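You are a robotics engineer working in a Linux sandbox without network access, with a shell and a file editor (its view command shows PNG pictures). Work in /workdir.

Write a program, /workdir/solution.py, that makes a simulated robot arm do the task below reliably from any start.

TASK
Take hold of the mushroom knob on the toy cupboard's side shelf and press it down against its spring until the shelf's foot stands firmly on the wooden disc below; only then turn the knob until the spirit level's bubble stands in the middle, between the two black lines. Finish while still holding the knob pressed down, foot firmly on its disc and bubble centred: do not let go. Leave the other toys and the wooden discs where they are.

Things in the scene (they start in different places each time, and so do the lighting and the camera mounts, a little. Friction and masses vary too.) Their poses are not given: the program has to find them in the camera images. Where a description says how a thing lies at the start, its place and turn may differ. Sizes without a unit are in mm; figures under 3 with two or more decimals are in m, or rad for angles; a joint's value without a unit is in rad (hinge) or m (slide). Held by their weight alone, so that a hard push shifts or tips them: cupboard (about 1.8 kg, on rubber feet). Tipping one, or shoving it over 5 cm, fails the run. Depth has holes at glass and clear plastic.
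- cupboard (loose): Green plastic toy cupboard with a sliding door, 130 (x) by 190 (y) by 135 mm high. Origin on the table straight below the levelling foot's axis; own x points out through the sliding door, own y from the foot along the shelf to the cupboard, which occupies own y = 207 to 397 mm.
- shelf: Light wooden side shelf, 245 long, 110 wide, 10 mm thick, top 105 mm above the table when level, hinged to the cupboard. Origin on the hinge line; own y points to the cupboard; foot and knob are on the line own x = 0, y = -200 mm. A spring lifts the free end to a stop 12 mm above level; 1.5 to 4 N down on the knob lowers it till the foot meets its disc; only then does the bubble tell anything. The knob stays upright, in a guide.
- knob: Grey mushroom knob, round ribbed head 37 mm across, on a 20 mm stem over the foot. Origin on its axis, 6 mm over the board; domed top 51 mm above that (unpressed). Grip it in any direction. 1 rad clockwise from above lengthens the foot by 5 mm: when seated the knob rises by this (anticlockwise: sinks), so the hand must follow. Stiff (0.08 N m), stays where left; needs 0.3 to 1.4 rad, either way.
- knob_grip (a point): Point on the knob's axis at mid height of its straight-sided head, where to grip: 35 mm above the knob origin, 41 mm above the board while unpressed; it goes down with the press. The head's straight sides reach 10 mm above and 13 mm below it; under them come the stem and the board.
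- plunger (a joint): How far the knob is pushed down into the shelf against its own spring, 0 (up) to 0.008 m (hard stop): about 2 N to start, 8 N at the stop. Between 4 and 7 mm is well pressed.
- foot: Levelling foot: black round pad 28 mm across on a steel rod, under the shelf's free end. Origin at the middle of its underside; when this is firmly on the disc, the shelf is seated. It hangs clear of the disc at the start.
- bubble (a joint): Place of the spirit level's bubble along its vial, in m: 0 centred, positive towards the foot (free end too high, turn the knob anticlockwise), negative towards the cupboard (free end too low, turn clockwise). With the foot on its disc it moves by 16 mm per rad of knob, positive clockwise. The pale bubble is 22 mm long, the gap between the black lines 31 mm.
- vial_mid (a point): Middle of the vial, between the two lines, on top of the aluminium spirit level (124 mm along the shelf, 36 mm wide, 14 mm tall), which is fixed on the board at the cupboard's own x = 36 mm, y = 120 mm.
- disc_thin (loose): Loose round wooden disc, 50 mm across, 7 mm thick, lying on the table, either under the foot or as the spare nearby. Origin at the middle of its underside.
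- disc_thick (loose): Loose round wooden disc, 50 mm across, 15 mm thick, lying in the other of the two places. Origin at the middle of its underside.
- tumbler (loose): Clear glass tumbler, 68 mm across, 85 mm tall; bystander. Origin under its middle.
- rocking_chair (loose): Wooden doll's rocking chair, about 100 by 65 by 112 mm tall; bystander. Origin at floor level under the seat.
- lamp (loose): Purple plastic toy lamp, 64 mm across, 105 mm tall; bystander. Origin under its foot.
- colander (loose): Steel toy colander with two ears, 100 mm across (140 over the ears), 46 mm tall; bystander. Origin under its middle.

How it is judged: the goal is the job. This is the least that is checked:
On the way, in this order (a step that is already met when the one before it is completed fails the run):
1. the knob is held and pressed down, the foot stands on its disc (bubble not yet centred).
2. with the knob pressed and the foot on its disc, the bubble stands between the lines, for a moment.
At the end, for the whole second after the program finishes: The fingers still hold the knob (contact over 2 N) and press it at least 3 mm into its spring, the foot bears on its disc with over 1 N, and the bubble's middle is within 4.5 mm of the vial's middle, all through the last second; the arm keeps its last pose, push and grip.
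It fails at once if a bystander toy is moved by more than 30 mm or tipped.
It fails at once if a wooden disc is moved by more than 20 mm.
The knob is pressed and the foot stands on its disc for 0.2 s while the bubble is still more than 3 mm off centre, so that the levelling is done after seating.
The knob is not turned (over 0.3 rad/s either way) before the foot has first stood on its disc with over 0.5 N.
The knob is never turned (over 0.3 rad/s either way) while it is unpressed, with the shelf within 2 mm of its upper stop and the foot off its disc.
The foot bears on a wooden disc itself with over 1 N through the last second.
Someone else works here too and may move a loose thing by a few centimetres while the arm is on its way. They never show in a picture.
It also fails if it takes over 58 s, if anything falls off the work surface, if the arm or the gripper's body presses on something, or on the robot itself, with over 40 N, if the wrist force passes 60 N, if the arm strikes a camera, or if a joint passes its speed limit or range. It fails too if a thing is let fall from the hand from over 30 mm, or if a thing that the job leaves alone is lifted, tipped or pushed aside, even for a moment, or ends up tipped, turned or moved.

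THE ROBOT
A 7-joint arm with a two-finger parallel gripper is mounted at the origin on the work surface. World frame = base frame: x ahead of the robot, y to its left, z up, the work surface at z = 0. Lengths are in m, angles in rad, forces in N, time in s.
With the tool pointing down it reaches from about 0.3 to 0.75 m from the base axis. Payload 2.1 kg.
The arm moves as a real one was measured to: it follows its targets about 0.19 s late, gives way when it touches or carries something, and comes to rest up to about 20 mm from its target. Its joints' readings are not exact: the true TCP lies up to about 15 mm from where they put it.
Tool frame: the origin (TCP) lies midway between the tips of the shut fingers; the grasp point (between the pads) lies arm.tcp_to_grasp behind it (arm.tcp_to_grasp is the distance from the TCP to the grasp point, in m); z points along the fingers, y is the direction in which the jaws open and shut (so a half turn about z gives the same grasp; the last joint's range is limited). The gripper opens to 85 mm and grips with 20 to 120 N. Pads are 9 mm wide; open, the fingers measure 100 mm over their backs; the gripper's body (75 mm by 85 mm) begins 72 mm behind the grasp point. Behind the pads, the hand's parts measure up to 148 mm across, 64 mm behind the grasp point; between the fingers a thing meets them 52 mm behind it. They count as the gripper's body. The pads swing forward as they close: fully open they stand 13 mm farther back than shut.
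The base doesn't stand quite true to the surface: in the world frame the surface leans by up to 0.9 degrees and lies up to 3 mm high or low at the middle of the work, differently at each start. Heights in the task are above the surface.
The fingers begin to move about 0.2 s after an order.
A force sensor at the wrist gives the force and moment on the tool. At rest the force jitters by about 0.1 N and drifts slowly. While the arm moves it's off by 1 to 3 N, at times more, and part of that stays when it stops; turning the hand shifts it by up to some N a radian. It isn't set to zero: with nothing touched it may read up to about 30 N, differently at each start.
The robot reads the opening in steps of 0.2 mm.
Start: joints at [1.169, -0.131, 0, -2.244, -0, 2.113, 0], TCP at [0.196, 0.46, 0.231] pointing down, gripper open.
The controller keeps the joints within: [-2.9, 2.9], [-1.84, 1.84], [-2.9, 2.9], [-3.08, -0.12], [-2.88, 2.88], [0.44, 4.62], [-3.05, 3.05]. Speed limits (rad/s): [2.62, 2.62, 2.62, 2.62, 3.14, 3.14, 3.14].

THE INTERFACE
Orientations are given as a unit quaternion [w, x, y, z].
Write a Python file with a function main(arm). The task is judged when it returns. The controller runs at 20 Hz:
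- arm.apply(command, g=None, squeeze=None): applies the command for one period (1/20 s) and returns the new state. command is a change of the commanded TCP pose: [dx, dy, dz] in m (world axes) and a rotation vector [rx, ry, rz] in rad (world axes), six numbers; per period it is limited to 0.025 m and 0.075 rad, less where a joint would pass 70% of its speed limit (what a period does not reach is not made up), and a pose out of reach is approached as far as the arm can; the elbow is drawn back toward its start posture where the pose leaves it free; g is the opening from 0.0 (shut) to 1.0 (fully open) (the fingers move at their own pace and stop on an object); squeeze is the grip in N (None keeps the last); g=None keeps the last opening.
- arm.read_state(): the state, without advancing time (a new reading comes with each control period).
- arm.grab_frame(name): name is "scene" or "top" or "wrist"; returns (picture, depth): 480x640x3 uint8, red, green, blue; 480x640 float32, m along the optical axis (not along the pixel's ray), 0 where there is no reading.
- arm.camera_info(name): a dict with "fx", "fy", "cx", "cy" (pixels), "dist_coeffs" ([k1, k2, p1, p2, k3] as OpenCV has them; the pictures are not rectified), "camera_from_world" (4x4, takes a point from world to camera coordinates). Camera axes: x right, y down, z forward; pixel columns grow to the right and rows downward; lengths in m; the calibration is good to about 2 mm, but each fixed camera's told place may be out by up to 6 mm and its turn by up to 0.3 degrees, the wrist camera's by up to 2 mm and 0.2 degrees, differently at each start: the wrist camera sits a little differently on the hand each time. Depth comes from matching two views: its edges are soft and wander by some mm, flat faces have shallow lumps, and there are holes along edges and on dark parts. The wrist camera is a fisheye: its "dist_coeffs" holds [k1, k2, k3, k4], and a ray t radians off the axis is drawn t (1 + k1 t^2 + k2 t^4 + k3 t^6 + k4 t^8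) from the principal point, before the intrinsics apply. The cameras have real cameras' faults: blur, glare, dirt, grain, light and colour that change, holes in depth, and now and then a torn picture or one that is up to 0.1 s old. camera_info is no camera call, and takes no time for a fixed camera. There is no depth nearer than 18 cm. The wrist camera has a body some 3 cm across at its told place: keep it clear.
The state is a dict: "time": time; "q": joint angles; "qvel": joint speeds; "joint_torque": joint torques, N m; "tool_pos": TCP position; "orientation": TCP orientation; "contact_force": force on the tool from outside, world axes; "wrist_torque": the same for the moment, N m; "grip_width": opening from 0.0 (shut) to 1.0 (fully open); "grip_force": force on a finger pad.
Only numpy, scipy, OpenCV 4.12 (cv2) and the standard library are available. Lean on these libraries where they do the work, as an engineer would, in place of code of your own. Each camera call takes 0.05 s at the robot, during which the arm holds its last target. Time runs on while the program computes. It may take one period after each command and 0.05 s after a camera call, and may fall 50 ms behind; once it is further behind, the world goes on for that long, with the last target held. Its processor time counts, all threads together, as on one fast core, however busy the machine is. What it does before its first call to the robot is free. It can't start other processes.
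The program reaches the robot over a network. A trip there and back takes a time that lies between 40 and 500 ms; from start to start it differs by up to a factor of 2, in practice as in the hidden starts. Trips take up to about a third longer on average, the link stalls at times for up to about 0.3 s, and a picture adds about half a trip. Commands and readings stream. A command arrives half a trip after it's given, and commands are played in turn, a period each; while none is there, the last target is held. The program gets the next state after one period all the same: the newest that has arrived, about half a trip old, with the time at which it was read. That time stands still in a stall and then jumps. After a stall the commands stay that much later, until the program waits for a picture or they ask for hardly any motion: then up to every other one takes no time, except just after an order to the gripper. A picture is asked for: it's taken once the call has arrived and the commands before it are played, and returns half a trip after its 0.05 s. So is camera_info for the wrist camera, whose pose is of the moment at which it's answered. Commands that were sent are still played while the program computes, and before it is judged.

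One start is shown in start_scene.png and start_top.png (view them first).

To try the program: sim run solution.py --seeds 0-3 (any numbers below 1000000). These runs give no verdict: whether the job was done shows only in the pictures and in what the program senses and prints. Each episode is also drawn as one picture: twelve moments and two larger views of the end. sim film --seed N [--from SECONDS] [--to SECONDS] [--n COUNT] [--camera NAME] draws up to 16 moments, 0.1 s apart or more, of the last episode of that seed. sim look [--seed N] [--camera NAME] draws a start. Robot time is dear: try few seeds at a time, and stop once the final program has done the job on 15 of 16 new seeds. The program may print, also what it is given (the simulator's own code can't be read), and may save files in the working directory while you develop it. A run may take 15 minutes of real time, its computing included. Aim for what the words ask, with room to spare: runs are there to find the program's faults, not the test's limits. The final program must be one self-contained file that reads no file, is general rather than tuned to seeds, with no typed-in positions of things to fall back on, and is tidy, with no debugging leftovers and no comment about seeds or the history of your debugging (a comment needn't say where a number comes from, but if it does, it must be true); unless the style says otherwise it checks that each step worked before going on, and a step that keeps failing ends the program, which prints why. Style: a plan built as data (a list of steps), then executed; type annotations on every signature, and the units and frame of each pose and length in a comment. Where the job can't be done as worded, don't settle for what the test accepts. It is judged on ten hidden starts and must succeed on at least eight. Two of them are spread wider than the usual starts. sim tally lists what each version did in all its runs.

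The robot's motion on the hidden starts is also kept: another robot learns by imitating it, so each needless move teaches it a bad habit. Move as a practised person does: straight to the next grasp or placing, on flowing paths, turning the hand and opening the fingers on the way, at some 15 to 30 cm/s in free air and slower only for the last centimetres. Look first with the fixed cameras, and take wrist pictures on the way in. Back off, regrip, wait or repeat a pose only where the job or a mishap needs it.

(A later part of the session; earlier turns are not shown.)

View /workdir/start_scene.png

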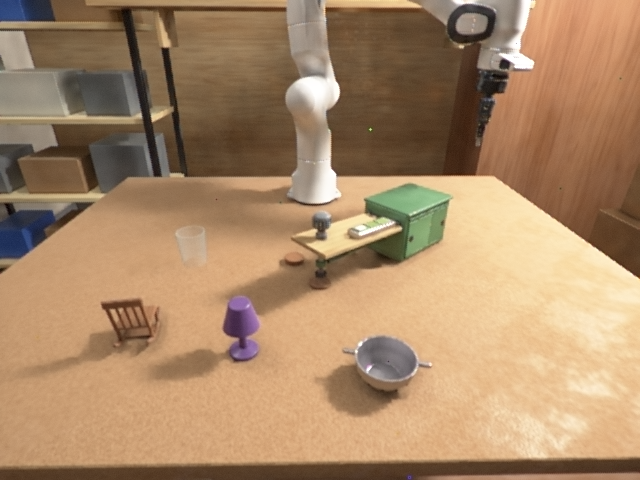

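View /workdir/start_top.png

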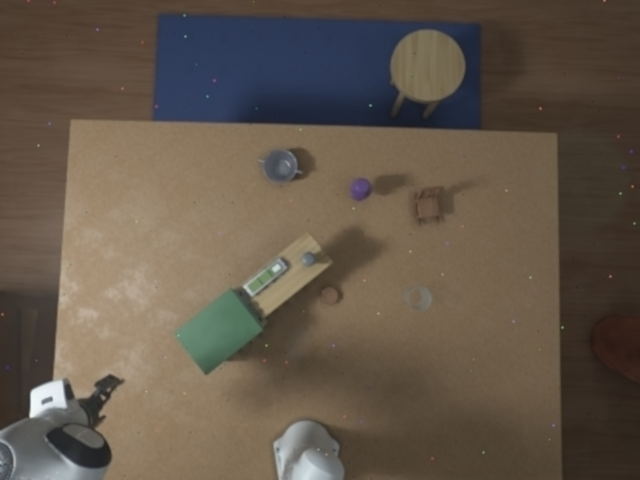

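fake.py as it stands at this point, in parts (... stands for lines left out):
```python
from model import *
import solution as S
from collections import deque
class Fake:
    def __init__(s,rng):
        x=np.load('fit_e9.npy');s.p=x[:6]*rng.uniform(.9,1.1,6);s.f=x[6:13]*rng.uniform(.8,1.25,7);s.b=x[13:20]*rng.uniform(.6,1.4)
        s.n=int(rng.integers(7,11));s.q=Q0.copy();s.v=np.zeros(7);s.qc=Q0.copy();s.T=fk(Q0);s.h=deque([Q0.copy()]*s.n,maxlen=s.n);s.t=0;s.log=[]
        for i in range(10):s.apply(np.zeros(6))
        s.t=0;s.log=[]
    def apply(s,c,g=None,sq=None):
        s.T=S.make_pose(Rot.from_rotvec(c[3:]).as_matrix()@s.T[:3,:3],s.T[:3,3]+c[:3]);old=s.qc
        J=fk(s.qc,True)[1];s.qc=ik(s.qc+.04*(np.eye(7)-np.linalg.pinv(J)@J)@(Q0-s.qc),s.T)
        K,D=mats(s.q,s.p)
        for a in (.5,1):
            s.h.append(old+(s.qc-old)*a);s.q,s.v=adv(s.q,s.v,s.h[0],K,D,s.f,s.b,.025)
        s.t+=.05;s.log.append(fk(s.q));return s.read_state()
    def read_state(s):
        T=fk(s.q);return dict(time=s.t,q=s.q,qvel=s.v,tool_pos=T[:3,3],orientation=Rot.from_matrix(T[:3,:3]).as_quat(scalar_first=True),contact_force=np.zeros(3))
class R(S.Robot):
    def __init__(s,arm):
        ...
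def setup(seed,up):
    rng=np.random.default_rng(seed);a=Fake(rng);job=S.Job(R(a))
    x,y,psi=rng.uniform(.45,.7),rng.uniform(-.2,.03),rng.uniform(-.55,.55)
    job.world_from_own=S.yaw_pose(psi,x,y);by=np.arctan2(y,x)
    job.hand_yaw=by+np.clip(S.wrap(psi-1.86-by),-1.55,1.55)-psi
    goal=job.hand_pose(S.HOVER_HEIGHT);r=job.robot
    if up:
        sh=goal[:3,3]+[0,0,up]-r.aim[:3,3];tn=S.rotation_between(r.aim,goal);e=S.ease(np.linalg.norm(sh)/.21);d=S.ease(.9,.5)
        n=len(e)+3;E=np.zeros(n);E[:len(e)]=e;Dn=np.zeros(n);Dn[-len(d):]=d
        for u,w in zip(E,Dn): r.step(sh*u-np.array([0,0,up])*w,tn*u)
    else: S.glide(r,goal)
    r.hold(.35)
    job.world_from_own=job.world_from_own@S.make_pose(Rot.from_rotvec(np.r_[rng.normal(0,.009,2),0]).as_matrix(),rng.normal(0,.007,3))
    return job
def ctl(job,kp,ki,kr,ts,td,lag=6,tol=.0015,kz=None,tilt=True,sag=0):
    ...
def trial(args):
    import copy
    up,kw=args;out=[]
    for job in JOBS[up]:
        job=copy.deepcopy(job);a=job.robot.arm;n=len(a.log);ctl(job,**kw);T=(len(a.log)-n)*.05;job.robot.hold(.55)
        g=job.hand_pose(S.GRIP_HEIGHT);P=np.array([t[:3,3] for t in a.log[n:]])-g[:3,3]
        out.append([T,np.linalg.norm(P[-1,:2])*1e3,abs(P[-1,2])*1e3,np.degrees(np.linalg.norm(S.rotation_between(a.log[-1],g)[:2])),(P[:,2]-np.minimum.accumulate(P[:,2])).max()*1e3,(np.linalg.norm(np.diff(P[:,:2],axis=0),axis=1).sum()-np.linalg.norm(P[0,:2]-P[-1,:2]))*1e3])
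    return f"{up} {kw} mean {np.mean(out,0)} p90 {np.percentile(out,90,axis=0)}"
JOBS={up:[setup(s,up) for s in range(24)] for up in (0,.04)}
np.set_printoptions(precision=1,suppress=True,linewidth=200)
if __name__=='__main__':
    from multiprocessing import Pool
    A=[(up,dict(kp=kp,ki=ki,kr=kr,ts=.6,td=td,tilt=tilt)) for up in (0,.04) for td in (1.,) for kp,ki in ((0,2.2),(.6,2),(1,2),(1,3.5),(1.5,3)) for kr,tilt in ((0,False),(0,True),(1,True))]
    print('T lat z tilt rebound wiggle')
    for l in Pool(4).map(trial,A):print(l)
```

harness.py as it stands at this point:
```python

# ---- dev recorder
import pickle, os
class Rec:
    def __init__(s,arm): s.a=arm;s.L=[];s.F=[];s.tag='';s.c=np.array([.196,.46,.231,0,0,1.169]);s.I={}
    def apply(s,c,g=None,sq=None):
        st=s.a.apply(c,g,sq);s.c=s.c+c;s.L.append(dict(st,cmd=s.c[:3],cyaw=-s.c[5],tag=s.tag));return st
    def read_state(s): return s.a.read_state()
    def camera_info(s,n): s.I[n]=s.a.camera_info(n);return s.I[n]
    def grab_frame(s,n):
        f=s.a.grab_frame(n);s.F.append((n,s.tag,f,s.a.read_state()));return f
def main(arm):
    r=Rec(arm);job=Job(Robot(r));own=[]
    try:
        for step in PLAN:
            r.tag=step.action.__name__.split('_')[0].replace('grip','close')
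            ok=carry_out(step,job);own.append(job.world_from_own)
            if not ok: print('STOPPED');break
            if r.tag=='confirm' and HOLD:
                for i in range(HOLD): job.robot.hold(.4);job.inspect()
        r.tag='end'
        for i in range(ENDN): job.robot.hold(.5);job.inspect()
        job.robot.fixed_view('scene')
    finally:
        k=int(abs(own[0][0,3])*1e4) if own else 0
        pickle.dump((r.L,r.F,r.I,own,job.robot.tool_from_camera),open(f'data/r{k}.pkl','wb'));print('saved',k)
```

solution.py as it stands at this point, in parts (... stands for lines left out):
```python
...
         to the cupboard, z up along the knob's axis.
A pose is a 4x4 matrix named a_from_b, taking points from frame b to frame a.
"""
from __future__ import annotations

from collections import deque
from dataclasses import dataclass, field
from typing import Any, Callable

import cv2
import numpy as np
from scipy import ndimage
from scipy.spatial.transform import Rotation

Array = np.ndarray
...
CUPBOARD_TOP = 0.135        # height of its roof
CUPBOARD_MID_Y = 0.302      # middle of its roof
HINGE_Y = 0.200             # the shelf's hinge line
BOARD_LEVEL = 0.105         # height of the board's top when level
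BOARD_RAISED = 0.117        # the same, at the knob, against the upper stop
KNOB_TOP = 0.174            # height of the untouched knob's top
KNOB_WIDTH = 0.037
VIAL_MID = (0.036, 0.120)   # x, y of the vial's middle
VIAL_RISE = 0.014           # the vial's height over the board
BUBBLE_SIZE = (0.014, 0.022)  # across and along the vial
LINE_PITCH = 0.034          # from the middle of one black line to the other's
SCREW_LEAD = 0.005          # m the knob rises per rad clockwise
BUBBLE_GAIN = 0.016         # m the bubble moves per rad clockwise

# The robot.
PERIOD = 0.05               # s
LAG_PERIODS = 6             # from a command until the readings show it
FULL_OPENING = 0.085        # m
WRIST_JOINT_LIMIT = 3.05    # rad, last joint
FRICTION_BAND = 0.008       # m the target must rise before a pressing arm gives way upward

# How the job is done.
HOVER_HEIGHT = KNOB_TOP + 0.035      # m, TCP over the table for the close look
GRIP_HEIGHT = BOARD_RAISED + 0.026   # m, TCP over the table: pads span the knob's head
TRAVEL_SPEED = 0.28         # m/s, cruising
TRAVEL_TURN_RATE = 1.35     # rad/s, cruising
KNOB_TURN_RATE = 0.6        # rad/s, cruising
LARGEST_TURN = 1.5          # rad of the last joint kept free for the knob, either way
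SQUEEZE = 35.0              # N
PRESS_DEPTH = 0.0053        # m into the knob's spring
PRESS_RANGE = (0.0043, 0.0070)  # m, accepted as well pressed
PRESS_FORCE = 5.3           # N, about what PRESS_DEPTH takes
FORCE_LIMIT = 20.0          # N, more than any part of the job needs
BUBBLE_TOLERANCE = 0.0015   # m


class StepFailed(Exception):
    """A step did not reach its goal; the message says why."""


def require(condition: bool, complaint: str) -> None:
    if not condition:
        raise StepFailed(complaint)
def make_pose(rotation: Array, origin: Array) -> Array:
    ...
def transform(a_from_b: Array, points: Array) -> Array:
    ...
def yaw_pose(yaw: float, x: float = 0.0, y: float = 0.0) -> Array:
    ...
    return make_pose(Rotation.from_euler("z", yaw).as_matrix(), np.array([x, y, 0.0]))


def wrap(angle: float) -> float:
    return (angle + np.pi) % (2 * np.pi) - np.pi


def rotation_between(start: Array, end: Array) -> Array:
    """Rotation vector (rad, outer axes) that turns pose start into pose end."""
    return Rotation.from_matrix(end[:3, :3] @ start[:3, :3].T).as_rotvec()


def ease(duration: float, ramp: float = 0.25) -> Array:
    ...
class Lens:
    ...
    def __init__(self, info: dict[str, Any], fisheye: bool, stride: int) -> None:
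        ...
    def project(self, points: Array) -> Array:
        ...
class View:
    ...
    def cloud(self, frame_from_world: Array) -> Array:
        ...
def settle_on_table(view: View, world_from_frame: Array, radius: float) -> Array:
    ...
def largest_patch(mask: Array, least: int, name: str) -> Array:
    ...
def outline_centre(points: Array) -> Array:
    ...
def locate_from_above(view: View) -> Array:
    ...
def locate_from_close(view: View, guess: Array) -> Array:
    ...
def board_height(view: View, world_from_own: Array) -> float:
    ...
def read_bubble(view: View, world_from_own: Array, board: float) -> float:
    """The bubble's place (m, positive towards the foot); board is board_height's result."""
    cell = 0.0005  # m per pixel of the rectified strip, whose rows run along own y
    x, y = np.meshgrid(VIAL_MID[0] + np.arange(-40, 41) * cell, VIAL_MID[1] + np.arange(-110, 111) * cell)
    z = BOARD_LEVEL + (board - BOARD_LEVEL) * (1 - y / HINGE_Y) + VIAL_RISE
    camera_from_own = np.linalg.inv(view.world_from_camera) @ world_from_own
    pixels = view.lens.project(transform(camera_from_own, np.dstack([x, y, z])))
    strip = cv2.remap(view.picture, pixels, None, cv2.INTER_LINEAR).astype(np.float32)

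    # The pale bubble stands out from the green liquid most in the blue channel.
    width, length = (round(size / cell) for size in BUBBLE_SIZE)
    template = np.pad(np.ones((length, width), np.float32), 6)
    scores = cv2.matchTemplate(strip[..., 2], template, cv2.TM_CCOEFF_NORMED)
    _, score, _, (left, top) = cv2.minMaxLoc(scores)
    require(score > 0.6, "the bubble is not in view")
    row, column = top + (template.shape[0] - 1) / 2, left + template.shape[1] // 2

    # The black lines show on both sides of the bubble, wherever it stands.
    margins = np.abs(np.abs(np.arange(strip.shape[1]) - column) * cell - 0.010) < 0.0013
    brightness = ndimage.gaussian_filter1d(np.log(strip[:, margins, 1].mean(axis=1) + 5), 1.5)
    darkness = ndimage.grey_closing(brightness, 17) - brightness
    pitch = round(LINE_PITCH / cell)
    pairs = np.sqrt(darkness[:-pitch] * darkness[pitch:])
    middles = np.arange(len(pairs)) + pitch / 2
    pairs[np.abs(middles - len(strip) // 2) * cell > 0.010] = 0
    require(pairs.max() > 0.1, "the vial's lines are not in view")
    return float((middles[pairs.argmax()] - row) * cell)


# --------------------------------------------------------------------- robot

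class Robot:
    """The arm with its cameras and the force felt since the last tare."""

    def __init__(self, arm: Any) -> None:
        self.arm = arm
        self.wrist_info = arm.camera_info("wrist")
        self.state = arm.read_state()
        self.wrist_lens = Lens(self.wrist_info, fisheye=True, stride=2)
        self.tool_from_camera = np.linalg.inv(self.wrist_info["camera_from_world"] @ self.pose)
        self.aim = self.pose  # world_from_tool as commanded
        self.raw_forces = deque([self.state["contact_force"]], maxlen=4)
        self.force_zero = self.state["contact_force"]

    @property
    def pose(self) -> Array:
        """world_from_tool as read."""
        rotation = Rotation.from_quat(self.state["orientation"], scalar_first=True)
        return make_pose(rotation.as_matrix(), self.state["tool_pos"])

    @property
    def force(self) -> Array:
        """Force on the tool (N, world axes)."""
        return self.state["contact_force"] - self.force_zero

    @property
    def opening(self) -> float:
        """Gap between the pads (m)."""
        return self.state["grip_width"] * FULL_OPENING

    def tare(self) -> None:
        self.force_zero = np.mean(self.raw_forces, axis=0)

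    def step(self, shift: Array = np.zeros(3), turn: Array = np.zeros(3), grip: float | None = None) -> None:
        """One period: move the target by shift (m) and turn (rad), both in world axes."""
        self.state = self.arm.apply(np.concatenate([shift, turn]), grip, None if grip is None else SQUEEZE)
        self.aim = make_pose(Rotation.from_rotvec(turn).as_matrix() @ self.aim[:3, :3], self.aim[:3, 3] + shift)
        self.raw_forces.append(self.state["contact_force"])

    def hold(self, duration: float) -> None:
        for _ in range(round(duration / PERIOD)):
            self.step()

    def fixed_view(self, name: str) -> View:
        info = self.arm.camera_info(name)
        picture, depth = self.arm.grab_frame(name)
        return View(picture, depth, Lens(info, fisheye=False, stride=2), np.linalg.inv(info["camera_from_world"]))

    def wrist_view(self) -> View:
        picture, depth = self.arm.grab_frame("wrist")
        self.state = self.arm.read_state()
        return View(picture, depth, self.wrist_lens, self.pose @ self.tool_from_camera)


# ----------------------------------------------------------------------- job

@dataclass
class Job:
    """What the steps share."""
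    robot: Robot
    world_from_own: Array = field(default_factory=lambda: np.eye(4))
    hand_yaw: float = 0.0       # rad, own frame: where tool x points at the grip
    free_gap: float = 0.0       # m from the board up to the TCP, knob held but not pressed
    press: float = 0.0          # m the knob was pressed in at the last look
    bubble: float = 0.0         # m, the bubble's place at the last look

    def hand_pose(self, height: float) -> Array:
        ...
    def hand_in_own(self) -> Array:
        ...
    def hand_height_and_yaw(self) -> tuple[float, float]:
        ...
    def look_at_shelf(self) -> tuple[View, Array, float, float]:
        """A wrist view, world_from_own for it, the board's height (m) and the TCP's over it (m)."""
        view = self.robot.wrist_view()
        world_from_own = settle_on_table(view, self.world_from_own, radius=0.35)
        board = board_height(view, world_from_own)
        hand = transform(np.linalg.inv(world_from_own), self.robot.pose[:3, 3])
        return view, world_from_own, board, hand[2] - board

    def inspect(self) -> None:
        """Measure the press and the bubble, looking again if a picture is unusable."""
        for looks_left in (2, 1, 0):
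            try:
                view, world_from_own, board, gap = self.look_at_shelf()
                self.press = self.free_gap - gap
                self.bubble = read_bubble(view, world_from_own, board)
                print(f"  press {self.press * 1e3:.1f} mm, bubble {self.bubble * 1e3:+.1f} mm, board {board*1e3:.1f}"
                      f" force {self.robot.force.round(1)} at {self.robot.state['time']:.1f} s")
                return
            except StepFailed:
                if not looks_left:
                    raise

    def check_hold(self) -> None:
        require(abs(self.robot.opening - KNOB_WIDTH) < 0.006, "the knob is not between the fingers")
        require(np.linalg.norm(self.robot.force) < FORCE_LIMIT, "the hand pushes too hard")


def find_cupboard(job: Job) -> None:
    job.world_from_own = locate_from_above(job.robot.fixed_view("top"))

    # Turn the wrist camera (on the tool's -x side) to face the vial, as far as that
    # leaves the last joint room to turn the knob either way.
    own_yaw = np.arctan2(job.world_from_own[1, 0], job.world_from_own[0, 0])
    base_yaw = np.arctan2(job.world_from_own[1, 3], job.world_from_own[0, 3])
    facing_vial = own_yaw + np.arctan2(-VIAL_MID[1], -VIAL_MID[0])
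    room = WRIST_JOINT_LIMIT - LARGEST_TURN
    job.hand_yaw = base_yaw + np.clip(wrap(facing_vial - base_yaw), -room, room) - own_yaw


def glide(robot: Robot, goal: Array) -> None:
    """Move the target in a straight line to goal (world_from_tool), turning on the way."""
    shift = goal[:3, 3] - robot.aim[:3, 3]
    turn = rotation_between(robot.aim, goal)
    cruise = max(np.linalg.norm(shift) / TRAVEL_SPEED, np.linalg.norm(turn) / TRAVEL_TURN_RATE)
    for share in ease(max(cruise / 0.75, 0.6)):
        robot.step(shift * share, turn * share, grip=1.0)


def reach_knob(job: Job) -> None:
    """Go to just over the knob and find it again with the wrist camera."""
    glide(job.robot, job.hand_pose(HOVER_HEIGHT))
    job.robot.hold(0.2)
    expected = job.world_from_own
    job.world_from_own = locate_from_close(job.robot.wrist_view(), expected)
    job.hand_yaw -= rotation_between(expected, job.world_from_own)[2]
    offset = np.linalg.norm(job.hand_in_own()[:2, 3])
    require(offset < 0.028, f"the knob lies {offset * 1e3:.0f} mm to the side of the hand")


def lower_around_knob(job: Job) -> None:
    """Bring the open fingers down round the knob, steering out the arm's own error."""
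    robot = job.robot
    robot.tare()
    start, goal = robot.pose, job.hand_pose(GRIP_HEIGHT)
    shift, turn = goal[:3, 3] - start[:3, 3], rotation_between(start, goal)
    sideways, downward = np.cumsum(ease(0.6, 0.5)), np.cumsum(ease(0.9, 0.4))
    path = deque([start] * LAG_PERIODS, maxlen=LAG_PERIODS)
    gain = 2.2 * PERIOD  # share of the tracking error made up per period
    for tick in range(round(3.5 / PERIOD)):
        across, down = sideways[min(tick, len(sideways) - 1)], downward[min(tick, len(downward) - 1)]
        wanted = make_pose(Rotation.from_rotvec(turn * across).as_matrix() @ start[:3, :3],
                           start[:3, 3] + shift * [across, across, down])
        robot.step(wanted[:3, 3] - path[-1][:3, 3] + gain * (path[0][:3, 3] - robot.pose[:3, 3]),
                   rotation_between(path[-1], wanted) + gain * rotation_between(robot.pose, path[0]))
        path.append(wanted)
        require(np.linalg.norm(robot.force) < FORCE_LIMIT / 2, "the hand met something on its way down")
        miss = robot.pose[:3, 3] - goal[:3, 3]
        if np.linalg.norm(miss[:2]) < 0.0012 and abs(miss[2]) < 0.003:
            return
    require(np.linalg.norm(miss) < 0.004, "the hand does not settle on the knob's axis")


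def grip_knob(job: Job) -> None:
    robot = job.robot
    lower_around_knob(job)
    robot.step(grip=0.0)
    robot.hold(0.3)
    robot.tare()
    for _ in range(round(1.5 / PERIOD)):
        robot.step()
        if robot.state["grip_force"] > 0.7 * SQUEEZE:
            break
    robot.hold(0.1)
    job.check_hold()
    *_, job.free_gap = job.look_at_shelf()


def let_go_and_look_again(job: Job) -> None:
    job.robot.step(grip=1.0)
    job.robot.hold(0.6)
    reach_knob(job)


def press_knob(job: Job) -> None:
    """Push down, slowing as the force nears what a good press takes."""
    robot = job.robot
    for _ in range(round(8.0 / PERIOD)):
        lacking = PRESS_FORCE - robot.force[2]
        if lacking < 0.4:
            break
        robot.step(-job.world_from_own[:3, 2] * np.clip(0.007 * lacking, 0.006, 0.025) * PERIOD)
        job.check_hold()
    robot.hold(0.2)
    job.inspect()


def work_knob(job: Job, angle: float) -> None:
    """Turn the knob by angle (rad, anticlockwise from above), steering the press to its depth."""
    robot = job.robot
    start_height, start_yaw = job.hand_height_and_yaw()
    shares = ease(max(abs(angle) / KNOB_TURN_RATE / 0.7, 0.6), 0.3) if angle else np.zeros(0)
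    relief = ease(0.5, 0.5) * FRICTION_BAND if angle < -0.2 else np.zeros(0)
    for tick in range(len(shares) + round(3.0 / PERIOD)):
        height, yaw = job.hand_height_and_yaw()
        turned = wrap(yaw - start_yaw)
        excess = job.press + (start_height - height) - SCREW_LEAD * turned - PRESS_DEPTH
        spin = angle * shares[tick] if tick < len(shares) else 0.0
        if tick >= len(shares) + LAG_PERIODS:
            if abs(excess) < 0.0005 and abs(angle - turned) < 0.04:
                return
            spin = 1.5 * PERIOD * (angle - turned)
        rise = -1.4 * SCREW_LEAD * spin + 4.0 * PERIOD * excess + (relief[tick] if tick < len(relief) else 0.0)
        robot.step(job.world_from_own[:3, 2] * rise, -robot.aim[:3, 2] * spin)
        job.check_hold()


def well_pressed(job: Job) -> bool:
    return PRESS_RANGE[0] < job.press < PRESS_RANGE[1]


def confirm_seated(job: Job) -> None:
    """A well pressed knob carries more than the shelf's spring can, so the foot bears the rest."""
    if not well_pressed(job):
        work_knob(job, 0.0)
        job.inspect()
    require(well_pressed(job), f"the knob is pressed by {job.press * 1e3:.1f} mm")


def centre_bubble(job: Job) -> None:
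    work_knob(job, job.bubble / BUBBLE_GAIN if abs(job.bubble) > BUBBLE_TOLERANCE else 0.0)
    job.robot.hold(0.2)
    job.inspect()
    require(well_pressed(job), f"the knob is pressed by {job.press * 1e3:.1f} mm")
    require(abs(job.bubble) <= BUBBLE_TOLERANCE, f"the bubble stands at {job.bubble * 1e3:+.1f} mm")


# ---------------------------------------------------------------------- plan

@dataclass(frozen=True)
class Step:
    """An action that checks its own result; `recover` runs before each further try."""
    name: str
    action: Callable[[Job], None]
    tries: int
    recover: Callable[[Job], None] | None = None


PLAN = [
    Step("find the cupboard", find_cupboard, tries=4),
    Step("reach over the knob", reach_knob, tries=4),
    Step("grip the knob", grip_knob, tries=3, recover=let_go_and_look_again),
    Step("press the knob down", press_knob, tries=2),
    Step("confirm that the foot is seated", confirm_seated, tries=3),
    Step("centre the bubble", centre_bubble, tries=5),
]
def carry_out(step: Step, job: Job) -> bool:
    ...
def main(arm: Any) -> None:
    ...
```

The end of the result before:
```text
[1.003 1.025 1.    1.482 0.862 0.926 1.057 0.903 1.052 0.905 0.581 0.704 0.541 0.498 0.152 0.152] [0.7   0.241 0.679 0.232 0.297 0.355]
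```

```bash
cd /workdir; python3 - <<'E'
s=open('solution.py').read()
def rep(a,b,new):
    global s
    i=s.index(a);j=s.index(b,i);s=s[:i]+new+s[j:]
rep("# The robot.\n","# How the job is done.",'''# The robot.
PERIOD = 0.05               # s
LAG_PERIODS = 7             # from a command until the readings show it
LARGEST_COMMAND = (0.024, 0.073)  # m and rad per period
FULL_OPENING = 0.085        # m
WRIST_JOINT_LIMIT = 3.05    # rad, last joint
START_JOINTS = np.array([1.169, -0.131, 0.0, -2.244, 0.0, 2.113, 0.0])  # rad
# Modified Denavit-Hartenberg rows: a (m), d (m), alpha (rad).
LINKS = [(0.0, 0.333, 0.0), (0.0, 0.0, -np.pi / 2), (0.0, 0.316, np.pi / 2), (0.0825, 0.0, np.pi / 2),
         (-0.0825, 0.384, -np.pi / 2), (0.0, 0.0, np.pi / 2), (0.088, 0.0, np.pi / 2)]
FLANGE_REACH, TCP_REACH = 0.107, 0.2984  # m along the last joint's axis
# How the arm gives way; this model agrees with its logged motion to about 1 mm.
JOINT_STIFFNESS = np.diag([40.0, 30.0, 50.0, 25.0, 35.0, 25.0, 10.0])     # N m/rad
FLANGE_STIFFNESS = np.diag([400.0, 400.0, 400.0, 15.0, 15.0, 15.0])       # N/m, N m/rad
JOINT_FRICTION = np.array([0.6, 0.95, 0.6, 1.0, 0.55, 0.68, 0.4])         # N m
SAG = 0.05                  # share of the joint torques that the springs have to carry

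''')
s=s.replace('''PRESS_FORCE = 5.3           # N, about what PRESS_DEPTH takes
''','''PRESS_FORCE = 5.3           # N, about what PRESS_DEPTH takes
LEAN_FORCE = 3.0            # N along own y; without it the press rocks the cupboard onto its near feet
''')
rep("def rotation_between","def ease",'''def twist_between(start: Array, end: Array) -> Array:
    """Shift (m) and rotation vector (rad), both in outer axes, from pose start to pose end."""
    turn = Rotation.from_matrix(end[:3, :3] @ start[:3, :3].T).as_rotvec()
    return np.concatenate([end[:3, 3] - start[:3, 3], turn])


def moved(pose: Array, twist: Array) -> Array:
    """The pose shifted (m) and turned about its origin (rad) by a twist in outer axes."""
    return make_pose(Rotation.from_rotvec(twist[3:]).as_matrix() @ pose[:3, :3], pose[:3, 3] + twist[:3])


''')
rep("class Robot:","    def hold(",'''def kinematics(joints: Array) -> tuple[Array, Array, Array]:
    """world_from_tool and the 6x7 Jacobians (world axes) at the TCP and the flange; joints in rad."""
    link = np.eye(4)
    axes, origins = [], []
    for (a, d, alpha), angle in zip(LINKS, joints):
        ca, sa, c, s = np.cos(alpha), np.sin(alpha), np.cos(angle), np.sin(angle)
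        link = link @ np.array([[c, -s, 0, a], [s * ca, c * ca, -sa, -d * sa],
                                [s * sa, c * sa, ca, d * ca], [0, 0, 0, 1]])
        axes.append(link[:3, 2])
        origins.append(link[:3, 3])
    tcp, flange = (link[:3, 3] + reach * link[:3, 2] for reach in (TCP_REACH, FLANGE_REACH))
    at_tcp, at_flange = (np.hstack([np.cross(axes, point - origins), axes]).T for point in (tcp, flange))
    return make_pose(link[:3, :3], tcp), at_tcp, at_flange


class Robot:
    """The arm and its sensors.

    The arm is springy and its joints stick, so the pose sent to it is the wanted pose
    plus the spring deflection that its sag, its friction and the wanted push take up.
    """

    def __init__(self, arm: Any) -> None:
        self.arm = arm
        wrist_info = arm.camera_info("wrist")
        self.state = arm.read_state()
        self.wrist_lens = Lens(wrist_info, fisheye=True, stride=2)
        self.tool_from_camera = np.linalg.inv(wrist_info["camera_from_world"] @ self.pose)
        self.sent = kinematics(START_JOINTS)[0]     # world_from_tool, as commanded
        self.wanted = self.pose                     # world_from_tool, where the hand should be
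        self.deflection = twist_between(self.wanted, self.sent)
        self.friction = np.zeros(7)                 # N m spent on each joint's friction
        self.push = np.zeros(3)                     # N the hand should exert, world axes
        self.raw_forces = deque([self.state["contact_force"]], maxlen=4)
        self.force_zero = self.state["contact_force"]

    @property
    def pose(self) -> Array:
        """world_from_tool as read."""
        rotation = Rotation.from_quat(self.state["orientation"], scalar_first=True)
        return make_pose(rotation.as_matrix(), self.state["tool_pos"])

    @property
    def force(self) -> Array:
        """Force on the tool since the last tare (N, world axes)."""
        return self.state["contact_force"] - self.force_zero

    @property
    def opening(self) -> float:
        """Gap between the pads (m)."""
        return self.state["grip_width"] * FULL_OPENING

    def tare(self) -> None:
        self.force_zero = np.mean(self.raw_forces, axis=0)

    def step(self, motion: Array | None = None, heading: Array | None = None, grip: float | None = None) -> None:
        """One period. motion moves the wanted pose; heading is the way the hand has yet to go.

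        Both are twists (m, rad, world axes). Without a heading, the friction allowance is kept.
        """
        if motion is not None:
            self.wanted = moved(self.wanted, motion)
        _, jacobian, at_flange = kinematics(self.state["q"])
        if heading is not None:
            self.friction = JOINT_FRICTION * np.tanh(np.linalg.pinv(jacobian) @ heading / EPS)
        torque = self.friction + SAG * self.state["joint_torque"] + jacobian[:3].T @ self.push
        stiffness = JOINT_STIFFNESS + at_flange.T @ FLANGE_STIFFNESS @ at_flange
        self.deflection += SM * (jacobian @ np.linalg.solve(stiffness, torque) - self.deflection)

        command = twist_between(self.sent, moved(self.wanted, self.deflection))
        command /= max(1.0, *(np.linalg.norm(command.reshape(2, 3), axis=1) / LARGEST_COMMAND))
        self.sent = moved(self.sent, command)
        self.state = self.arm.apply(command, grip, None if grip is None else SQUEEZE)
        self.raw_forces.append(self.state["contact_force"])

    def follow(self, motion: Array, grip: float | None = None) -> None:
        """One period in free air: move the wanted pose by a twist (m, rad, world axes) and chase it."""
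        self.step(motion, twist_between(self.pose, moved(self.wanted, motion)), grip)

''')
rep("def glide(","def reach_knob",'''def glide(robot: Robot, goal: Array) -> None:
    """Move in a straight line to goal (world_from_tool), turning on the way."""
    twist = twist_between(robot.wanted, goal)
    cruise = max(np.linalg.norm(twist[:3]) / TRAVEL_SPEED, np.linalg.norm(twist[3:]) / TRAVEL_TURN_RATE)
    for share in ease(max(cruise / 0.75, 0.6)):
        robot.follow(twist * share, grip=1.0)


''')
s=s.replace("rotation_between(expected, job.world_from_own)[2]","twist_between(expected, job.world_from_own)[5]")
s=s.replace("class StepFailed","EPS=.003;SM=.4\nclass StepFailed",1)
open('solution.py','w').write(s)

f=open('fake.py').read()
f=f.replace("x=np.load('fit_e9.npy');s.p=x[:6]*rng.uniform(.9,1.1,6);s.f=x[6:13]*rng.uniform(.8,1.25,7);s.b=x[13:20]*rng.uniform(.6,1.4)","x=np.load('fit.npy');s.p=x[:6]*rng.uniform(.97,1.03,6);s.f=np.array([.7,.95,.75,1.05,.58,.7,.45])*rng.uniform(.88,1.12,7);s.al=.05*rng.uniform(.93,1.07)")
f=f.replace("s.f,s.b,.025","s.f,-s.al*grav(s.q),.025").replace("contact_force=np.zeros(3))","contact_force=np.zeros(3),joint_torque=grav(s.q))")
f=f.replace("class Fake:","""def grav(q):
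    T,J=fk(q,True);r=-T[:3,2]*.27;g=(J[:3]+np.cross(J[3:].T,r).T)[2]*48;g[1]-=33*np.sin(q[1]);g[4:]*=.6;return g
class Fake:
    def camera_info(s,n): return INFO""").replace("import solution as S","import solution as S\nINFO=pickle.load(open('data/s0.pkl','rb'))['wrist_info'];S.Lens=lambda *a,**k:None")
f=f.replace("S.Job(R(a))","S.Job(S.Robot(a))")
i=f.index("    if up:");j=f.index("    r.hold(.35)");f=f[:i]+"    S.glide(r,goal)\n    for i in range(4):r.follow(np.zeros(6))\n"+f[j:].replace("r.hold(.35)","r.hold(.2)")
i=f.index("def ctl");j=f.index("def trial");f=f[:i]+'''def ctl(job,ki,ts,td,eps,sm,fs,lag=8,tol=.0015):
    S.EPS=eps;S.SM=sm;S.JOINT_FRICTION=F0*fs
    robot=job.robot;goal=job.hand_pose(S.GRIP_HEIGHT);tw=S.twist_between(robot.wanted,goal)
    sw,dw=np.zeros(70),np.zeros(70);e=S.ease(ts,.5);sw[:len(e)]=e;e=S.ease(td,.4);dw[:len(e)]=e
    for tick in range(70):
        m=tw*sw[tick];m[2]=tw[2]*dw[tick];miss=S.twist_between(robot.pose,goal)
        if tick>td*20+lag:
            m=m+ki*.05*miss*[1,1,0,0,0,0]
        if tick>=td*20 and np.linalg.norm(miss[:2])<tol and abs(miss[2])<.004:break
        robot.step(m,miss if tick>td*20 else S.twist_between(robot.pose,S.moved(robot.wanted,m)))
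    def hold(T):
        for i in range(11): robot.step(None,S.twist_between(robot.pose,goal))
    robot.hold=hold
F0=S.JOINT_FRICTION.copy()
'''+f[j:]
f=f.replace("S.rotation_between(a.log[-1],g)[:2]","S.twist_between(a.log[-1],g)[3:5]").replace("for up in (0,.04)}","for up in (0,)}")
i=f.index("    A=[");j=f.index("    print('T");f=f[:i]+"    A=[(0,dict(ki=ki,ts=.6,td=.9,eps=eps,sm=sm,fs=fs)) for ki in (0,1.5) for eps in (.001,.003,.006) for sm in (.3,.6) for fs in (.9,1,1.1)]\n"+f[j:]
open('fake.py','w').write(f)
E
OMP_NUM_THREADS=1 OPENBLAS_NUM_THREADS=1 python3 fake.py
```

```text
T lat z tilt rebound wiggle
0 {'ki': 0, 'ts': 0.6, 'td': 0.9, 'eps': 0.001, 'sm': 0.3, 'fs': 0.9} mean [1.2 0.7 0.8 0.2 1.4 7.6] p90 [ 1.2  0.9  1.5  0.3  2.6 11. ]
0 {'ki': 0, 'ts': 0.6, 'td': 0.9, 'eps': 0.001, 'sm': 0.3, 'fs': 1} mean [1.2 0.7 0.9 0.1 1.7 8.4] p90 [ 1.3  1.3  1.6  0.3  3.1 12. ]
0 {'ki': 0, 'ts': 0.6, 'td': 0.9, 'eps': 0.001, 'sm': 0.3, 'fs': 1.1} mean [1.2 0.8 0.9 0.2 2.2 9. ] p90 [ 1.3  1.4  1.7  0.3  4.  13. ]
0 {'ki': 0, 'ts': 0.6, 'td': 0.9, 'eps': 0.001, 'sm': 0.6, 'fs': 0.9} mean [1.1 0.6 0.6 0.1 1.7 7.4] p90 [ 1.2  1.1  1.1  0.3  3.3 10.7]
0 {'ki': 0, 'ts': 0.6, 'td': 0.9, 'eps': 0.001, 'sm': 0.6, 'fs': 1} mean [1.1 0.7 0.7 0.1 2.  8. ] p90 [ 1.2  1.2  1.3  0.2  3.8 11.8]
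0 {'ki': 0, 'ts': 0.6, 'td': 0.9, 'eps': 0.001, 'sm': 0.6, 'fs': 1.1} mean [1.1 0.6 0.6 0.1 2.6 8.6] p90 [ 1.2  1.1  1.3  0.2  4.1 12.8]
0 {'ki': 0, 'ts': 0.6, 'td': 0.9, 'eps': 0.003, 'sm': 0.3, 'fs': 0.9} mean [1.3 0.8 0.9 0.2 1.3 7.1] p90 [ 1.3  1.   1.7  0.3  2.8 10.9]
0 {'ki': 0, 'ts': 0.6, 'td': 0.9, 'eps': 0.003, 'sm': 0.3, 'fs': 1} mean [1.2 0.6 1.  0.2 1.5 7.7] p90 [ 1.3  1.2  1.8  0.3  2.9 11.2]
0 {'ki': 0, 'ts': 0.6, 'td': 0.9, 'eps': 0.003, 'sm': 0.3, 'fs': 1.1} mean [1.2 0.7 1.1 0.1 1.9 8.4] p90 [ 1.3  1.4  2.   0.3  3.4 11.6]
0 {'ki': 0, 'ts': 0.6, 'td': 0.9, 'eps': 0.003, 'sm': 0.6, 'fs': 0.9} mean [1.2 0.8 0.8 0.2 1.5 6.9] p90 [ 1.2  1.3  1.5  0.3  3.1 10.3]
0 {'ki': 0, 'ts': 0.6, 'td': 0.9, 'eps': 0.003, 'sm': 0.6, 'fs': 1} mean [1.1 0.8 0.9 0.1 1.8 7.3] p90 [ 1.2  1.5  1.6  0.3  3.7 10.5]
0 {'ki': 0, 'ts': 0.6, 'td': 0.9, 'eps': 0.003, 'sm': 0.6, 'fs': 1.1} mean [1.1 0.7 0.9 0.1 2.2 7.8] p90 [ 1.2  1.1  1.6  0.2  3.8 11.5]
0 {'ki': 0, 'ts': 0.6, 'td': 0.9, 'eps': 0.006, 'sm': 0.3, 'fs': 0.9} mean [1.3 0.9 0.9 0.2 1.2 6.8] p90 [ 1.3  1.3  1.6  0.3  2.5 11. ]
0 {'ki': 0, 'ts': 0.6, 'td': 0.9, 'eps': 0.006, 'sm': 0.3, 'fs': 1} mean [1.2 0.8 1.2 0.2 1.4 7.2] p90 [ 1.2  1.2  2.1  0.3  2.7 11.3]
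0 {'ki': 0, 'ts': 0.6, 'td': 0.9, 'eps': 0.006, 'sm': 0.3, 'fs': 1.1} mean [1.2 0.7 1.4 0.2 1.6 7.8] p90 [ 1.3  1.4  2.4  0.3  3.2 11.5]
0 {'ki': 0, 'ts': 0.6, 'td': 0.9, 'eps': 0.006, 'sm': 0.6, 'fs': 0.9} mean [1.2 0.8 0.8 0.2 1.4 6.6] p90 [ 1.2  1.3  1.5  0.3  2.9 10.2]
0 {'ki': 0, 'ts': 0.6, 'td': 0.9, 'eps': 0.006, 'sm': 0.6, 'fs': 1} mean [1.1 0.9 1.  0.2 1.5 6.9] p90 [ 1.2  1.5  1.9  0.3  3.4 10.7]
0 {'ki': 0, 'ts': 0.6, 'td': 0.9, 'eps': 0.006, 'sm': 0.6, 'fs': 1.1} mean [1.1 0.9 1.2 0.2 1.8 7.3] p90 [ 1.2  1.8  2.1  0.3  3.7 10.8]
0 {'ki': 1.5, 'ts': 0.6, 'td': 0.9, 'eps': 0.001, 'sm': 0.3, 'fs': 0.9} mean [1.2 0.7 0.8 0.2 1.4 7.7] p90 [ 1.2  0.9  1.5  0.3  2.6 11. ]
0 {'ki': 1.5, 'ts': 0.6, 'td': 0.9, 'eps': 0.001, 'sm': 0.3, 'fs': 1} mean [1.2 0.8 0.9 0.1 1.7 8.5] p90 [ 1.3  1.3  1.6  0.3  3.1 12. ]
0 {'ki': 1.5, 'ts': 0.6, 'td': 0.9, 'eps': 0.001, 'sm': 0.3, 'fs': 1.1} mean [1.2 0.8 0.9 0.2 2.2 9.1] p90 [ 1.3  1.4  1.7  0.3  4.  13. ]
0 {'ki': 1.5, 'ts': 0.6, 'td': 0.9, 'eps': 0.001, 'sm': 0.6, 'fs': 0.9} mean [1.1 0.6 0.6 0.1 1.7 7.5] p90 [ 1.2  1.1  1.1  0.3  3.3 10.7]
0 {'ki': 1.5, 'ts': 0.6, 'td': 0.9, 'eps': 0.001, 'sm': 0.6, 'fs': 1} mean [1.1 0.7 0.7 0.1 2.  8. ] p90 [ 1.2  1.2  1.3  0.2  3.8 11.8]
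0 {'ki': 1.5, 'ts': 0.6, 'td': 0.9, 'eps': 0.001, 'sm': 0.6, 'fs': 1.1} mean [1.1 0.6 0.6 0.1 2.6 8.6] p90 [ 1.2  1.1  1.3  0.2  4.1 12.8]
0 {'ki': 1.5, 'ts': 0.6, 'td': 0.9, 'eps': 0.003, 'sm': 0.3, 'fs': 0.9} mean [1.2 0.7 0.9 0.2 1.3 7.2] p90 [ 1.3  1.   1.7  0.3  2.8 10.9]
0 {'ki': 1.5, 'ts': 0.6, 'td': 0.9, 'eps': 0.003, 'sm': 0.3, 'fs': 1} mean [1.2 0.7 1.  0.2 1.6 7.8] p90 [ 1.3  1.2  1.8  0.3  2.9 11.2]
0 {'ki': 1.5, 'ts': 0.6, 'td': 0.9, 'eps': 0.003, 'sm': 0.3, 'fs': 1.1} mean [1.2 0.7 1.1 0.1 1.9 8.4] p90 [ 1.3  1.4  2.   0.3  3.4 11.6]
0 {'ki': 1.5, 'ts': 0.6, 'td': 0.9, 'eps': 0.003, 'sm': 0.6, 'fs': 0.9} mean [1.1 0.8 0.8 0.2 1.5 6.9] p90 [ 1.2  1.2  1.5  0.3  3.1 10.3]
0 {'ki': 1.5, 'ts': 0.6, 'td': 0.9, 'eps': 0.003, 'sm': 0.6, 'fs': 1} mean [1.1 0.7 0.9 0.1 1.8 7.3] p90 [ 1.2  1.5  1.6  0.3  3.7 10.5]
0 {'ki': 1.5, 'ts': 0.6, 'td': 0.9, 'eps': 0.003, 'sm': 0.6, 'fs': 1.1} mean [1.1 0.7 0.9 0.1 2.2 7.8] p90 [ 1.2  1.1  1.6  0.2  3.8 11.5]
0 {'ki': 1.5, 'ts': 0.6, 'td': 0.9, 'eps': 0.006, 'sm': 0.3, 'fs': 0.9} mean [1.2 0.8 0.9 0.2 1.2 7. ] p90 [ 1.3  1.2  1.6  0.3  2.5 11. ]
0 {'ki': 1.5, 'ts': 0.6, 'td': 0.9, 'eps': 0.006, 'sm': 0.3, 'fs': 1} mean [1.2 0.8 1.2 0.2 1.4 7.3] p90 [ 1.2  1.1  2.1  0.3  2.8 11.3]
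0 {'ki': 1.5, 'ts': 0.6, 'td': 0.9, 'eps': 0.006, 'sm': 0.3, 'fs': 1.1} mean [1.2 0.7 1.4 0.2 1.6 7.8] p90 [ 1.3  1.4  2.4  0.3  3.2 11.5]
0 {'ki': 1.5, 'ts': 0.6, 'td': 0.9, 'eps': 0.006, 'sm': 0.6, 'fs': 0.9} mean [1.2 0.8 0.8 0.2 1.4 6.7] p90 [ 1.2  1.2  1.5  0.3  2.9 10.2]
0 {'ki': 1.5, 'ts': 0.6, 'td': 0.9, 'eps': 0.006, 'sm': 0.6, 'fs': 1} mean [1.1 0.9 1.  0.2 1.6 6.9] p90 [ 1.2  1.5  1.9  0.3  3.4 10.7]
0 {'ki': 1.5, 'ts': 0.6, 'td': 0.9, 'eps': 0.006, 'sm': 0.6, 'fs': 1.1} mean [1.1 0.8 1.2 0.2 1.8 7.3] p90 [ 1.2  1.8  2.1  0.3  3.7 10.8]
```

```bash
cd /workdir; python3 - <<'E'
s=open('solution.py').read()
def rep(a,b,new):
    global s
    i=s.index(a);j=s.index(b,i);s=s[:i]+new+s[j:]
s=s.replace("EPS=.003;SM=.4\n","").replace("/ EPS)","/ FRICTION_ONSET)").replace("+= SM *","+= DEFLECTION_BLEND *")
s=s.replace("""have to carry
""","""have to carry
FRICTION_ONSET = 0.004      # rad a joint has yet to go, over which its friction allowance fades in
DEFLECTION_BLEND = 0.4      # share of a change in the deflection that is sent per period
""")
s=s.replace("BUBBLE_TOLERANCE = 0.0015","BUBBLE_TOLERANCE = 0.002 ")
rep("    def inspect(self)","# ---------------------------------------------------------------------- plan",'''    def inspect(self) -> None:
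        """Measure the press and the bubble, looking again if a picture is unusable."""
        by_tilt = None
        for _ in range(3):
            try:
                view, world_from_own, board, gap = self.look_at_shelf()
                self.press = self.free_gap - gap
                by_tilt = (board - BOARD_LEVEL) * BUBBLE_GAIN / SCREW_LEAD
                self.bubble = read_bubble(view, world_from_own, board)
                require(abs(self.bubble - by_tilt) < 0.012, "the bubble's reading is at odds with the shelf's tilt")
                break
            except StepFailed as failure:
                print(f"  unusable picture: {failure}")
        else:
            require(by_tilt is not None, "the shelf cannot be seen")
            print("  the bubble cannot be read; going by the shelf's tilt")
            self.bubble = by_tilt
        print(f"  pressed {self.press * 1e3:.1f} mm, bubble at {self.bubble * 1e3:+.1f} mm"
              f" (by the shelf's tilt {by_tilt * 1e3:+.1f} mm)")

    def check_hold(self) -> None:
        require(abs(self.robot.opening - KNOB_WIDTH) < 0.006, "the knob is not between the fingers")
        require(np.linalg.norm(self.robot.force) < FORCE_LIMIT, "the hand pushes too hard")

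    def check_press(self) -> None:
        """A well pressed knob carries more than the shelf's spring can, so the foot bears the rest."""
        require(PRESS_RANGE[0] < self.press < PRESS_RANGE[1], f"the knob is pressed by {self.press * 1e3:.1f} mm")

    def screw_twist(self, rise: float, spin: float) -> Array:
        """World twist of a rise (m) along the knob's axis and a spin about it (rad, anticlockwise)."""
        axis = self.world_from_own[:3, 2]
        return np.concatenate([axis * rise, axis * spin])

    def bear_on_knob(self, motion: Array, heading: Array, effort: float = 1.0) -> None:
        """One period of Robot.step with a share (effort) of the press and of the lean on the knob."""
        along, up = self.world_from_own[:3, 1], self.world_from_own[:3, 2]
        lacking = effort * LEAN_FORCE + self.robot.force @ along
        self.lean_trim = np.clip(self.lean_trim + 1.5 * PERIOD * lacking, -LEAN_FORCE, LEAN_FORCE)
        self.robot.push = (effort * LEAN_FORCE + self.lean_trim) * along - effort * PRESS_FORCE * up
        self.robot.step(motion, heading)
        self.check_hold()


def find_cupboard(job: Job) -> None:
    job.world_from_own = locate_from_above(job.robot.fixed_view("top"))

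    # Turn the wrist camera (on the tool's -x side) to face the vial, as far as that
    # leaves the last joint room to turn the knob either way.
    own_yaw = np.arctan2(job.world_from_own[1, 0], job.world_from_own[0, 0])
    base_yaw = np.arctan2(job.world_from_own[1, 3], job.world_from_own[0, 3])
    facing_vial = own_yaw + np.arctan2(-VIAL_MID[1], -VIAL_MID[0])
    room = WRIST_JOINT_LIMIT - LARGEST_TURN
    job.hand_yaw = base_yaw + np.clip(wrap(facing_vial - base_yaw), -room, room) - own_yaw


def reach_knob(job: Job) -> None:
    """Go straight to just over the knob, turning on the way, and find it again from there."""
    robot = job.robot
    twist = twist_between(robot.wanted, job.hand_pose(HOVER_HEIGHT))
    cruise = max(np.linalg.norm(twist[:3]) / TRAVEL_SPEED, np.linalg.norm(twist[3:]) / TRAVEL_TURN_RATE)
    for share in np.pad(ease(max(cruise / 0.75, 0.6)), (0, 4)):
        robot.follow(twist * share, grip=1.0)
    expected = job.world_from_own
    job.world_from_own = locate_from_close(robot.wrist_view(), expected)
    job.hand_yaw -= twist_between(expected, job.world_from_own)[5]
    offset = np.linalg.norm(job.hand_in_own()[:2, 3])
    require(offset < 0.028, f"the knob lies {offset * 1e3:.0f} mm to the side of the hand")


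def lower_around_knob(job: Job) -> None:
    """Bring the open fingers down round the knob, centring them during the first part."""
    robot = job.robot
    robot.tare()
    goal = job.hand_pose(GRIP_HEIGHT)
    twist = twist_between(robot.wanted, goal)
    vertical = twist * [0, 0, 1, 0, 0, 0]
    for across, down in zip_longest(ease(0.6, 0.5), ease(0.9, 0.4), fillvalue=0.0):
        robot.follow((twist - vertical) * across + vertical * down)
        require(np.linalg.norm(robot.force) < FORCE_LIMIT / 2, "the hand met something on its way down")
    for tick in range(round(2.5 / PERIOD)):
        miss = twist_between(robot.pose, goal)
        if np.linalg.norm(miss[:2]) < 0.0015 and abs(miss[2]) < 0.004:
            return
        robot.step(1.5 * PERIOD * miss if tick > LAG_PERIODS else None, miss)
        require(np.linalg.norm(robot.force) < FORCE_LIMIT / 2, "the hand met something on its way down")
    require(np.linalg.norm(miss[:3]) < 0.004, "the hand does not settle on the knob's axis")


def grip_knob(job: Job) -> None:
    robot = job.robot
    lower_around_knob(job)
    goal = job.hand_pose(GRIP_HEIGHT)
    for _ in range(LAG_PERIODS):  # the fingers take this long to get near the knob
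        robot.step(heading=twist_between(robot.pose, goal), grip=0.0)
    robot.tare()
    for _ in range(round(1.5 / PERIOD)):
        robot.step(heading=np.zeros(6))
        if robot.state["grip_force"] > 0.7 * SQUEEZE:
            break
    robot.hold(0.1)
    job.check_hold()
    *_, job.free_gap = job.look_at_shelf()
    robot.wanted = robot.pose


def let_go_and_look_again(job: Job) -> None:
    job.robot.step(grip=1.0)
    job.robot.hold(0.6)
    reach_knob(job)


def press_knob(job: Job) -> None:
    """Push down, slowing as the force nears what a good press takes."""
    robot = job.robot
    efforts = np.cumsum(ease(0.9, 0.3))
    for tick in range(round(8.0 / PERIOD)):
        lacking = PRESS_FORCE - robot.force[2]
        if lacking < 0.5 and tick >= len(efforts):
            break
        sink = max(0.0, 0.004 * lacking) * min(1.0, tick / len(efforts)) * PERIOD
        job.bear_on_knob(job.screw_twist(-sink, 0.0), job.screw_twist(-0.01, 0.0), efforts[min(tick, len(efforts) - 1)])
    for _ in range(4):
        job.bear_on_knob(np.zeros(6), np.zeros(6))
    job.inspect()


def work_knob(job: Job, angle: float) -> None:
    """Turn the knob by angle (rad, anticlockwise from above), following it at the right press."""
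    start_height, start_yaw = job.hand_height_and_yaw()
    start_press, start_bubble = job.press, job.bubble
    shares = ease(max(abs(angle) / KNOB_TURN_RATE / 0.7, 0.6), 0.3) if angle else np.zeros(0)
    for tick in range(len(shares) + round(3.0 / PERIOD)):
        height, yaw = job.hand_height_and_yaw()
        turned = wrap(yaw - start_yaw)
        job.press = start_press + (start_height - height) - SCREW_LEAD * turned
        job.bubble = start_bubble - BUBBLE_GAIN * turned
        excess, to_go = job.press - PRESS_DEPTH, angle - turned
        if tick >= len(shares) and abs(excess) < 0.0006 and abs(to_go) < 0.04:
            break
        spin = angle * shares[tick] if tick < len(shares) else 0.0
        if tick > len(shares) + LAG_PERIODS:
            spin = 1.5 * PERIOD * to_go
        job.bear_on_knob(job.screw_twist(2.5 * PERIOD * excess - SCREW_LEAD * spin, spin),
                         job.screw_twist(3.0 * (excess - SCREW_LEAD * to_go), to_go))
    for _ in range(5):
        job.bear_on_knob(np.zeros(6), np.zeros(6))
    job.inspect()


def adjust_press(job: Job) -> None:
    work_knob(job, 0.0)


def centre_bubble(job: Job) -> None:
    work_knob(job, job.bubble / BUBBLE_GAIN if abs(job.bubble) > BUBBLE_TOLERANCE else 0.0)
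    job.check_press()
    require(abs(job.bubble) <= BUBBLE_TOLERANCE, f"the bubble stands at {job.bubble * 1e3:+.1f} mm")


''')
s=s.replace('confirm_seated, tries=3)','Job.check_press, tries=4, recover=adjust_press)')
s=s.replace("from typing import","from itertools import zip_longest\nfrom typing import")
s=s.replace("""the bubble's place at the last look
""","""the bubble's place
    lean_trim: float = 0.0      # N added to LEAN_FORCE so that the sensor feels it
""").replace("# m the knob was pressed in at the last look","# m the knob is pressed in")
open('solution.py','w').write(s)
E
cat > harness.py <<'E'

# ---- dev recorder
import pickle, os
class Rec:
    def __init__(s,arm): s.a=arm;s.L=[];s.F=[];s.tag='';s.I={};s.job=None
    def apply(s,c,g=None,sq=None):
        st=s.a.apply(c,g,sq);r=s.job.robot
        s.L.append(dict(st,cmd=r.sent[:3,3].copy(),R=r.sent[:3,:3].copy(),cyaw=-np.arctan2(r.sent[1,0],r.sent[0,0]),tag=s.tag,p=s.job.press,fz=r.force_zero,wanted=r.wanted));return st
    def read_state(s): return s.a.read_state()
    def camera_info(s,n): s.I[n]=s.a.camera_info(n);return s.I[n]
    def grab_frame(s,n):
        f=s.a.grab_frame(n);s.F.append((n,s.tag,f,s.a.read_state()));return f
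def main(arm):
    r=Rec(arm);job=Job(Robot(r));r.job=job;own=[]
    try:
        for step in PLAN:
            r.tag=step.action.__name__.split('_')[0].replace('grip','close')
            ok=carry_out(step,job);own.append(job.world_from_own)
            if r.tag=='reach': print('   own',own[0][:3,3].round(3),'yaw',np.degrees(np.arctan2(own[0][1,0],own[0][0,0])).round(),'shift',(twist_between(own[0],own[1])*1e3).round())
            if r.tag in('press','centre'): print('   F',(job.robot.force@job.world_from_own[:3,:3]).round(1),'trim',round(job.lean_trim,1))
            if not ok: print('STOPPED');break
        r.tag='end'
        job.robot.hold(1);job.inspect()
        job.robot.fixed_view('scene');job.robot.fixed_view('top')
    finally:
        k=int(abs(own[0][0,3])*1e4) if own else 0
        pickle.dump((r.L,r.F[:24],r.I,own,job.robot.tool_from_camera),open(f'data/r{k}.pkl','wb'));print('saved',k)
E
rm data/r*.pkl; cat solution.py harness.py > dev.py; sim run dev.py --seeds 1-4
```

```text
seed 1: ran (15.27 s)
  peaks (forces smoothed over 0.04 s; joint_speed as a share of its limit): {'wrist_N': 6.37, 'joint_speed': 0.22}
  printed:
    find the cupboard: done at 0.1 s
    reach over the knob: done at 4.0 s
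       own [ 0.576 -0.12  -0.005] yaw 8.0 shift [ 13. -17.  12. -22. -19. -33.]
    grip the knob: done at 6.0 s
      pressed 4.7 mm, bubble at -9.2 mm (by the shelf's tilt -13.5 mm)
    press the knob down: done at 9.2 s
       F [ 0.  -2.8  5.2] trim -1.0
    confirm that the foot is seated: done at 9.2 s
      pressed 5.5 mm, bubble at -2.8 mm (by the shelf's tilt -4.6 mm)
    centre the bubble, try 1 of 5: the bubble stands at -2.8 mm
      pressed 5.3 mm, bubble at -0.2 mm (by the shelf's tilt -1.8 mm)
    centre the bubble: done at 12.3 s
       F [-0.3 -2.9  5.6] trim -0.6
      pressed 5.4 mm, bubble at -0.8 mm (by the shelf's tilt -2.0 mm)
    saved 5757
seed 2: ran (15.55 s)
  peaks (forces smoothed over 0.04 s; joint_speed as a share of its limit): {'wrist_N': 6.81, 'joint_speed': 0.22}
  printed:
    find the cupboard: done at 0.1 s
    reach over the knob: done at 3.7 s
       own [ 0.496 -0.113  0.002] yaw 2.0 shift [  3.  -8.   1. -17. -15. -38.]
    grip the knob: done at 5.7 s
      pressed 4.1 mm, bubble at -13.8 mm (by the shelf's tilt -12.6 mm)
    press the knob down: done at 8.8 s
       F [-0.3 -3.1  5. ] trim 0.3
    confirm that the foot is seated, try 1 of 4: the knob is pressed by 4.1 mm
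      pressed 4.8 mm, bubble at -14.2 mm (by the shelf's tilt -13.0 mm)
    confirm that the foot is seated: done at 10.1 s
      pressed 5.8 mm, bubble at +0.8 mm (by the shelf's tilt +1.5 mm)
    centre the bubble: done at 12.6 s
       F [-1.4 -2.7  6.2] trim 0.9
      pressed 5.8 mm, bubble at +0.8 mm (by the shelf's tilt +1.4 mm)
    saved 4963
seed 3: ran (14.82 s)
  peaks (forces smoothed over 0.04 s; joint_speed as a share of its limit): {'wrist_N': 7.02, 'joint_speed': 0.22}
  printed:
    find the cupboard: done at 0.1 s
    reach over the knob: done at 4.2 s
       own [ 0.526 -0.179  0.   ] yaw 16.0 shift [  7.  -3.   3. -15. -15. -45.]
    grip the knob: done at 6.4 s
      pressed 5.0 mm, bubble at -9.2 mm (by the shelf's tilt -9.0 mm)
    press the knob down: done at 9.6 s
       F [-0.7 -2.7  5.6] trim -0.4
    confirm that the foot is seated: done at 9.6 s
      pressed 5.5 mm, bubble at -0.8 mm (by the shelf's tilt -0.2 mm)
    centre the bubble: done at 11.7 s
       F [-1.1 -2.2  5.6] trim -0.5
      pressed 5.6 mm, bubble at -1.2 mm (by the shelf's tilt +0.0 mm)
    saved 5258
seed 4: ran (14.67 s)
  peaks (forces smoothed over 0.04 s; joint_speed as a share of its limit): {'wrist_N': 6.26, 'joint_speed': 0.29}
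  printed:
    find the cupboard: done at 0.1 s
    reach over the knob: done at 4.3 s
       own [ 0.685 -0.08  -0.005] yaw 3.0 shift [ 11.  -8.  14. -17. -21. -51.]
    grip the knob: done at 6.3 s
      pressed 4.9 mm, bubble at +17.2 mm (by the shelf's tilt +16.5 mm)
    press the knob down: done at 8.6 s
       F [ 0.3 -3.2  5. ] trim 0.0
    confirm that the foot is seated: done at 8.6 s
      pressed 5.0 mm, bubble at -0.2 mm (by the shelf's tilt -0.6 mm)
    centre the bubble: done at 11.7 s
       F [-1.  -3.2  5.3] trim 0.1
      pressed 5.2 mm, bubble at -0.8 mm (by the shelf's tilt -0.4 mm)
    saved 6848
seed 1 drawn, picture: /workdir/pics/film_16_1.png
seed 2 drawn, picture: /workdir/pics/film_16_2.png
seed 3 drawn, picture: /workdir/pics/film_16_3.png
seed 4 drawn, picture: /workdir/pics/film_16_4.png
4 run
```

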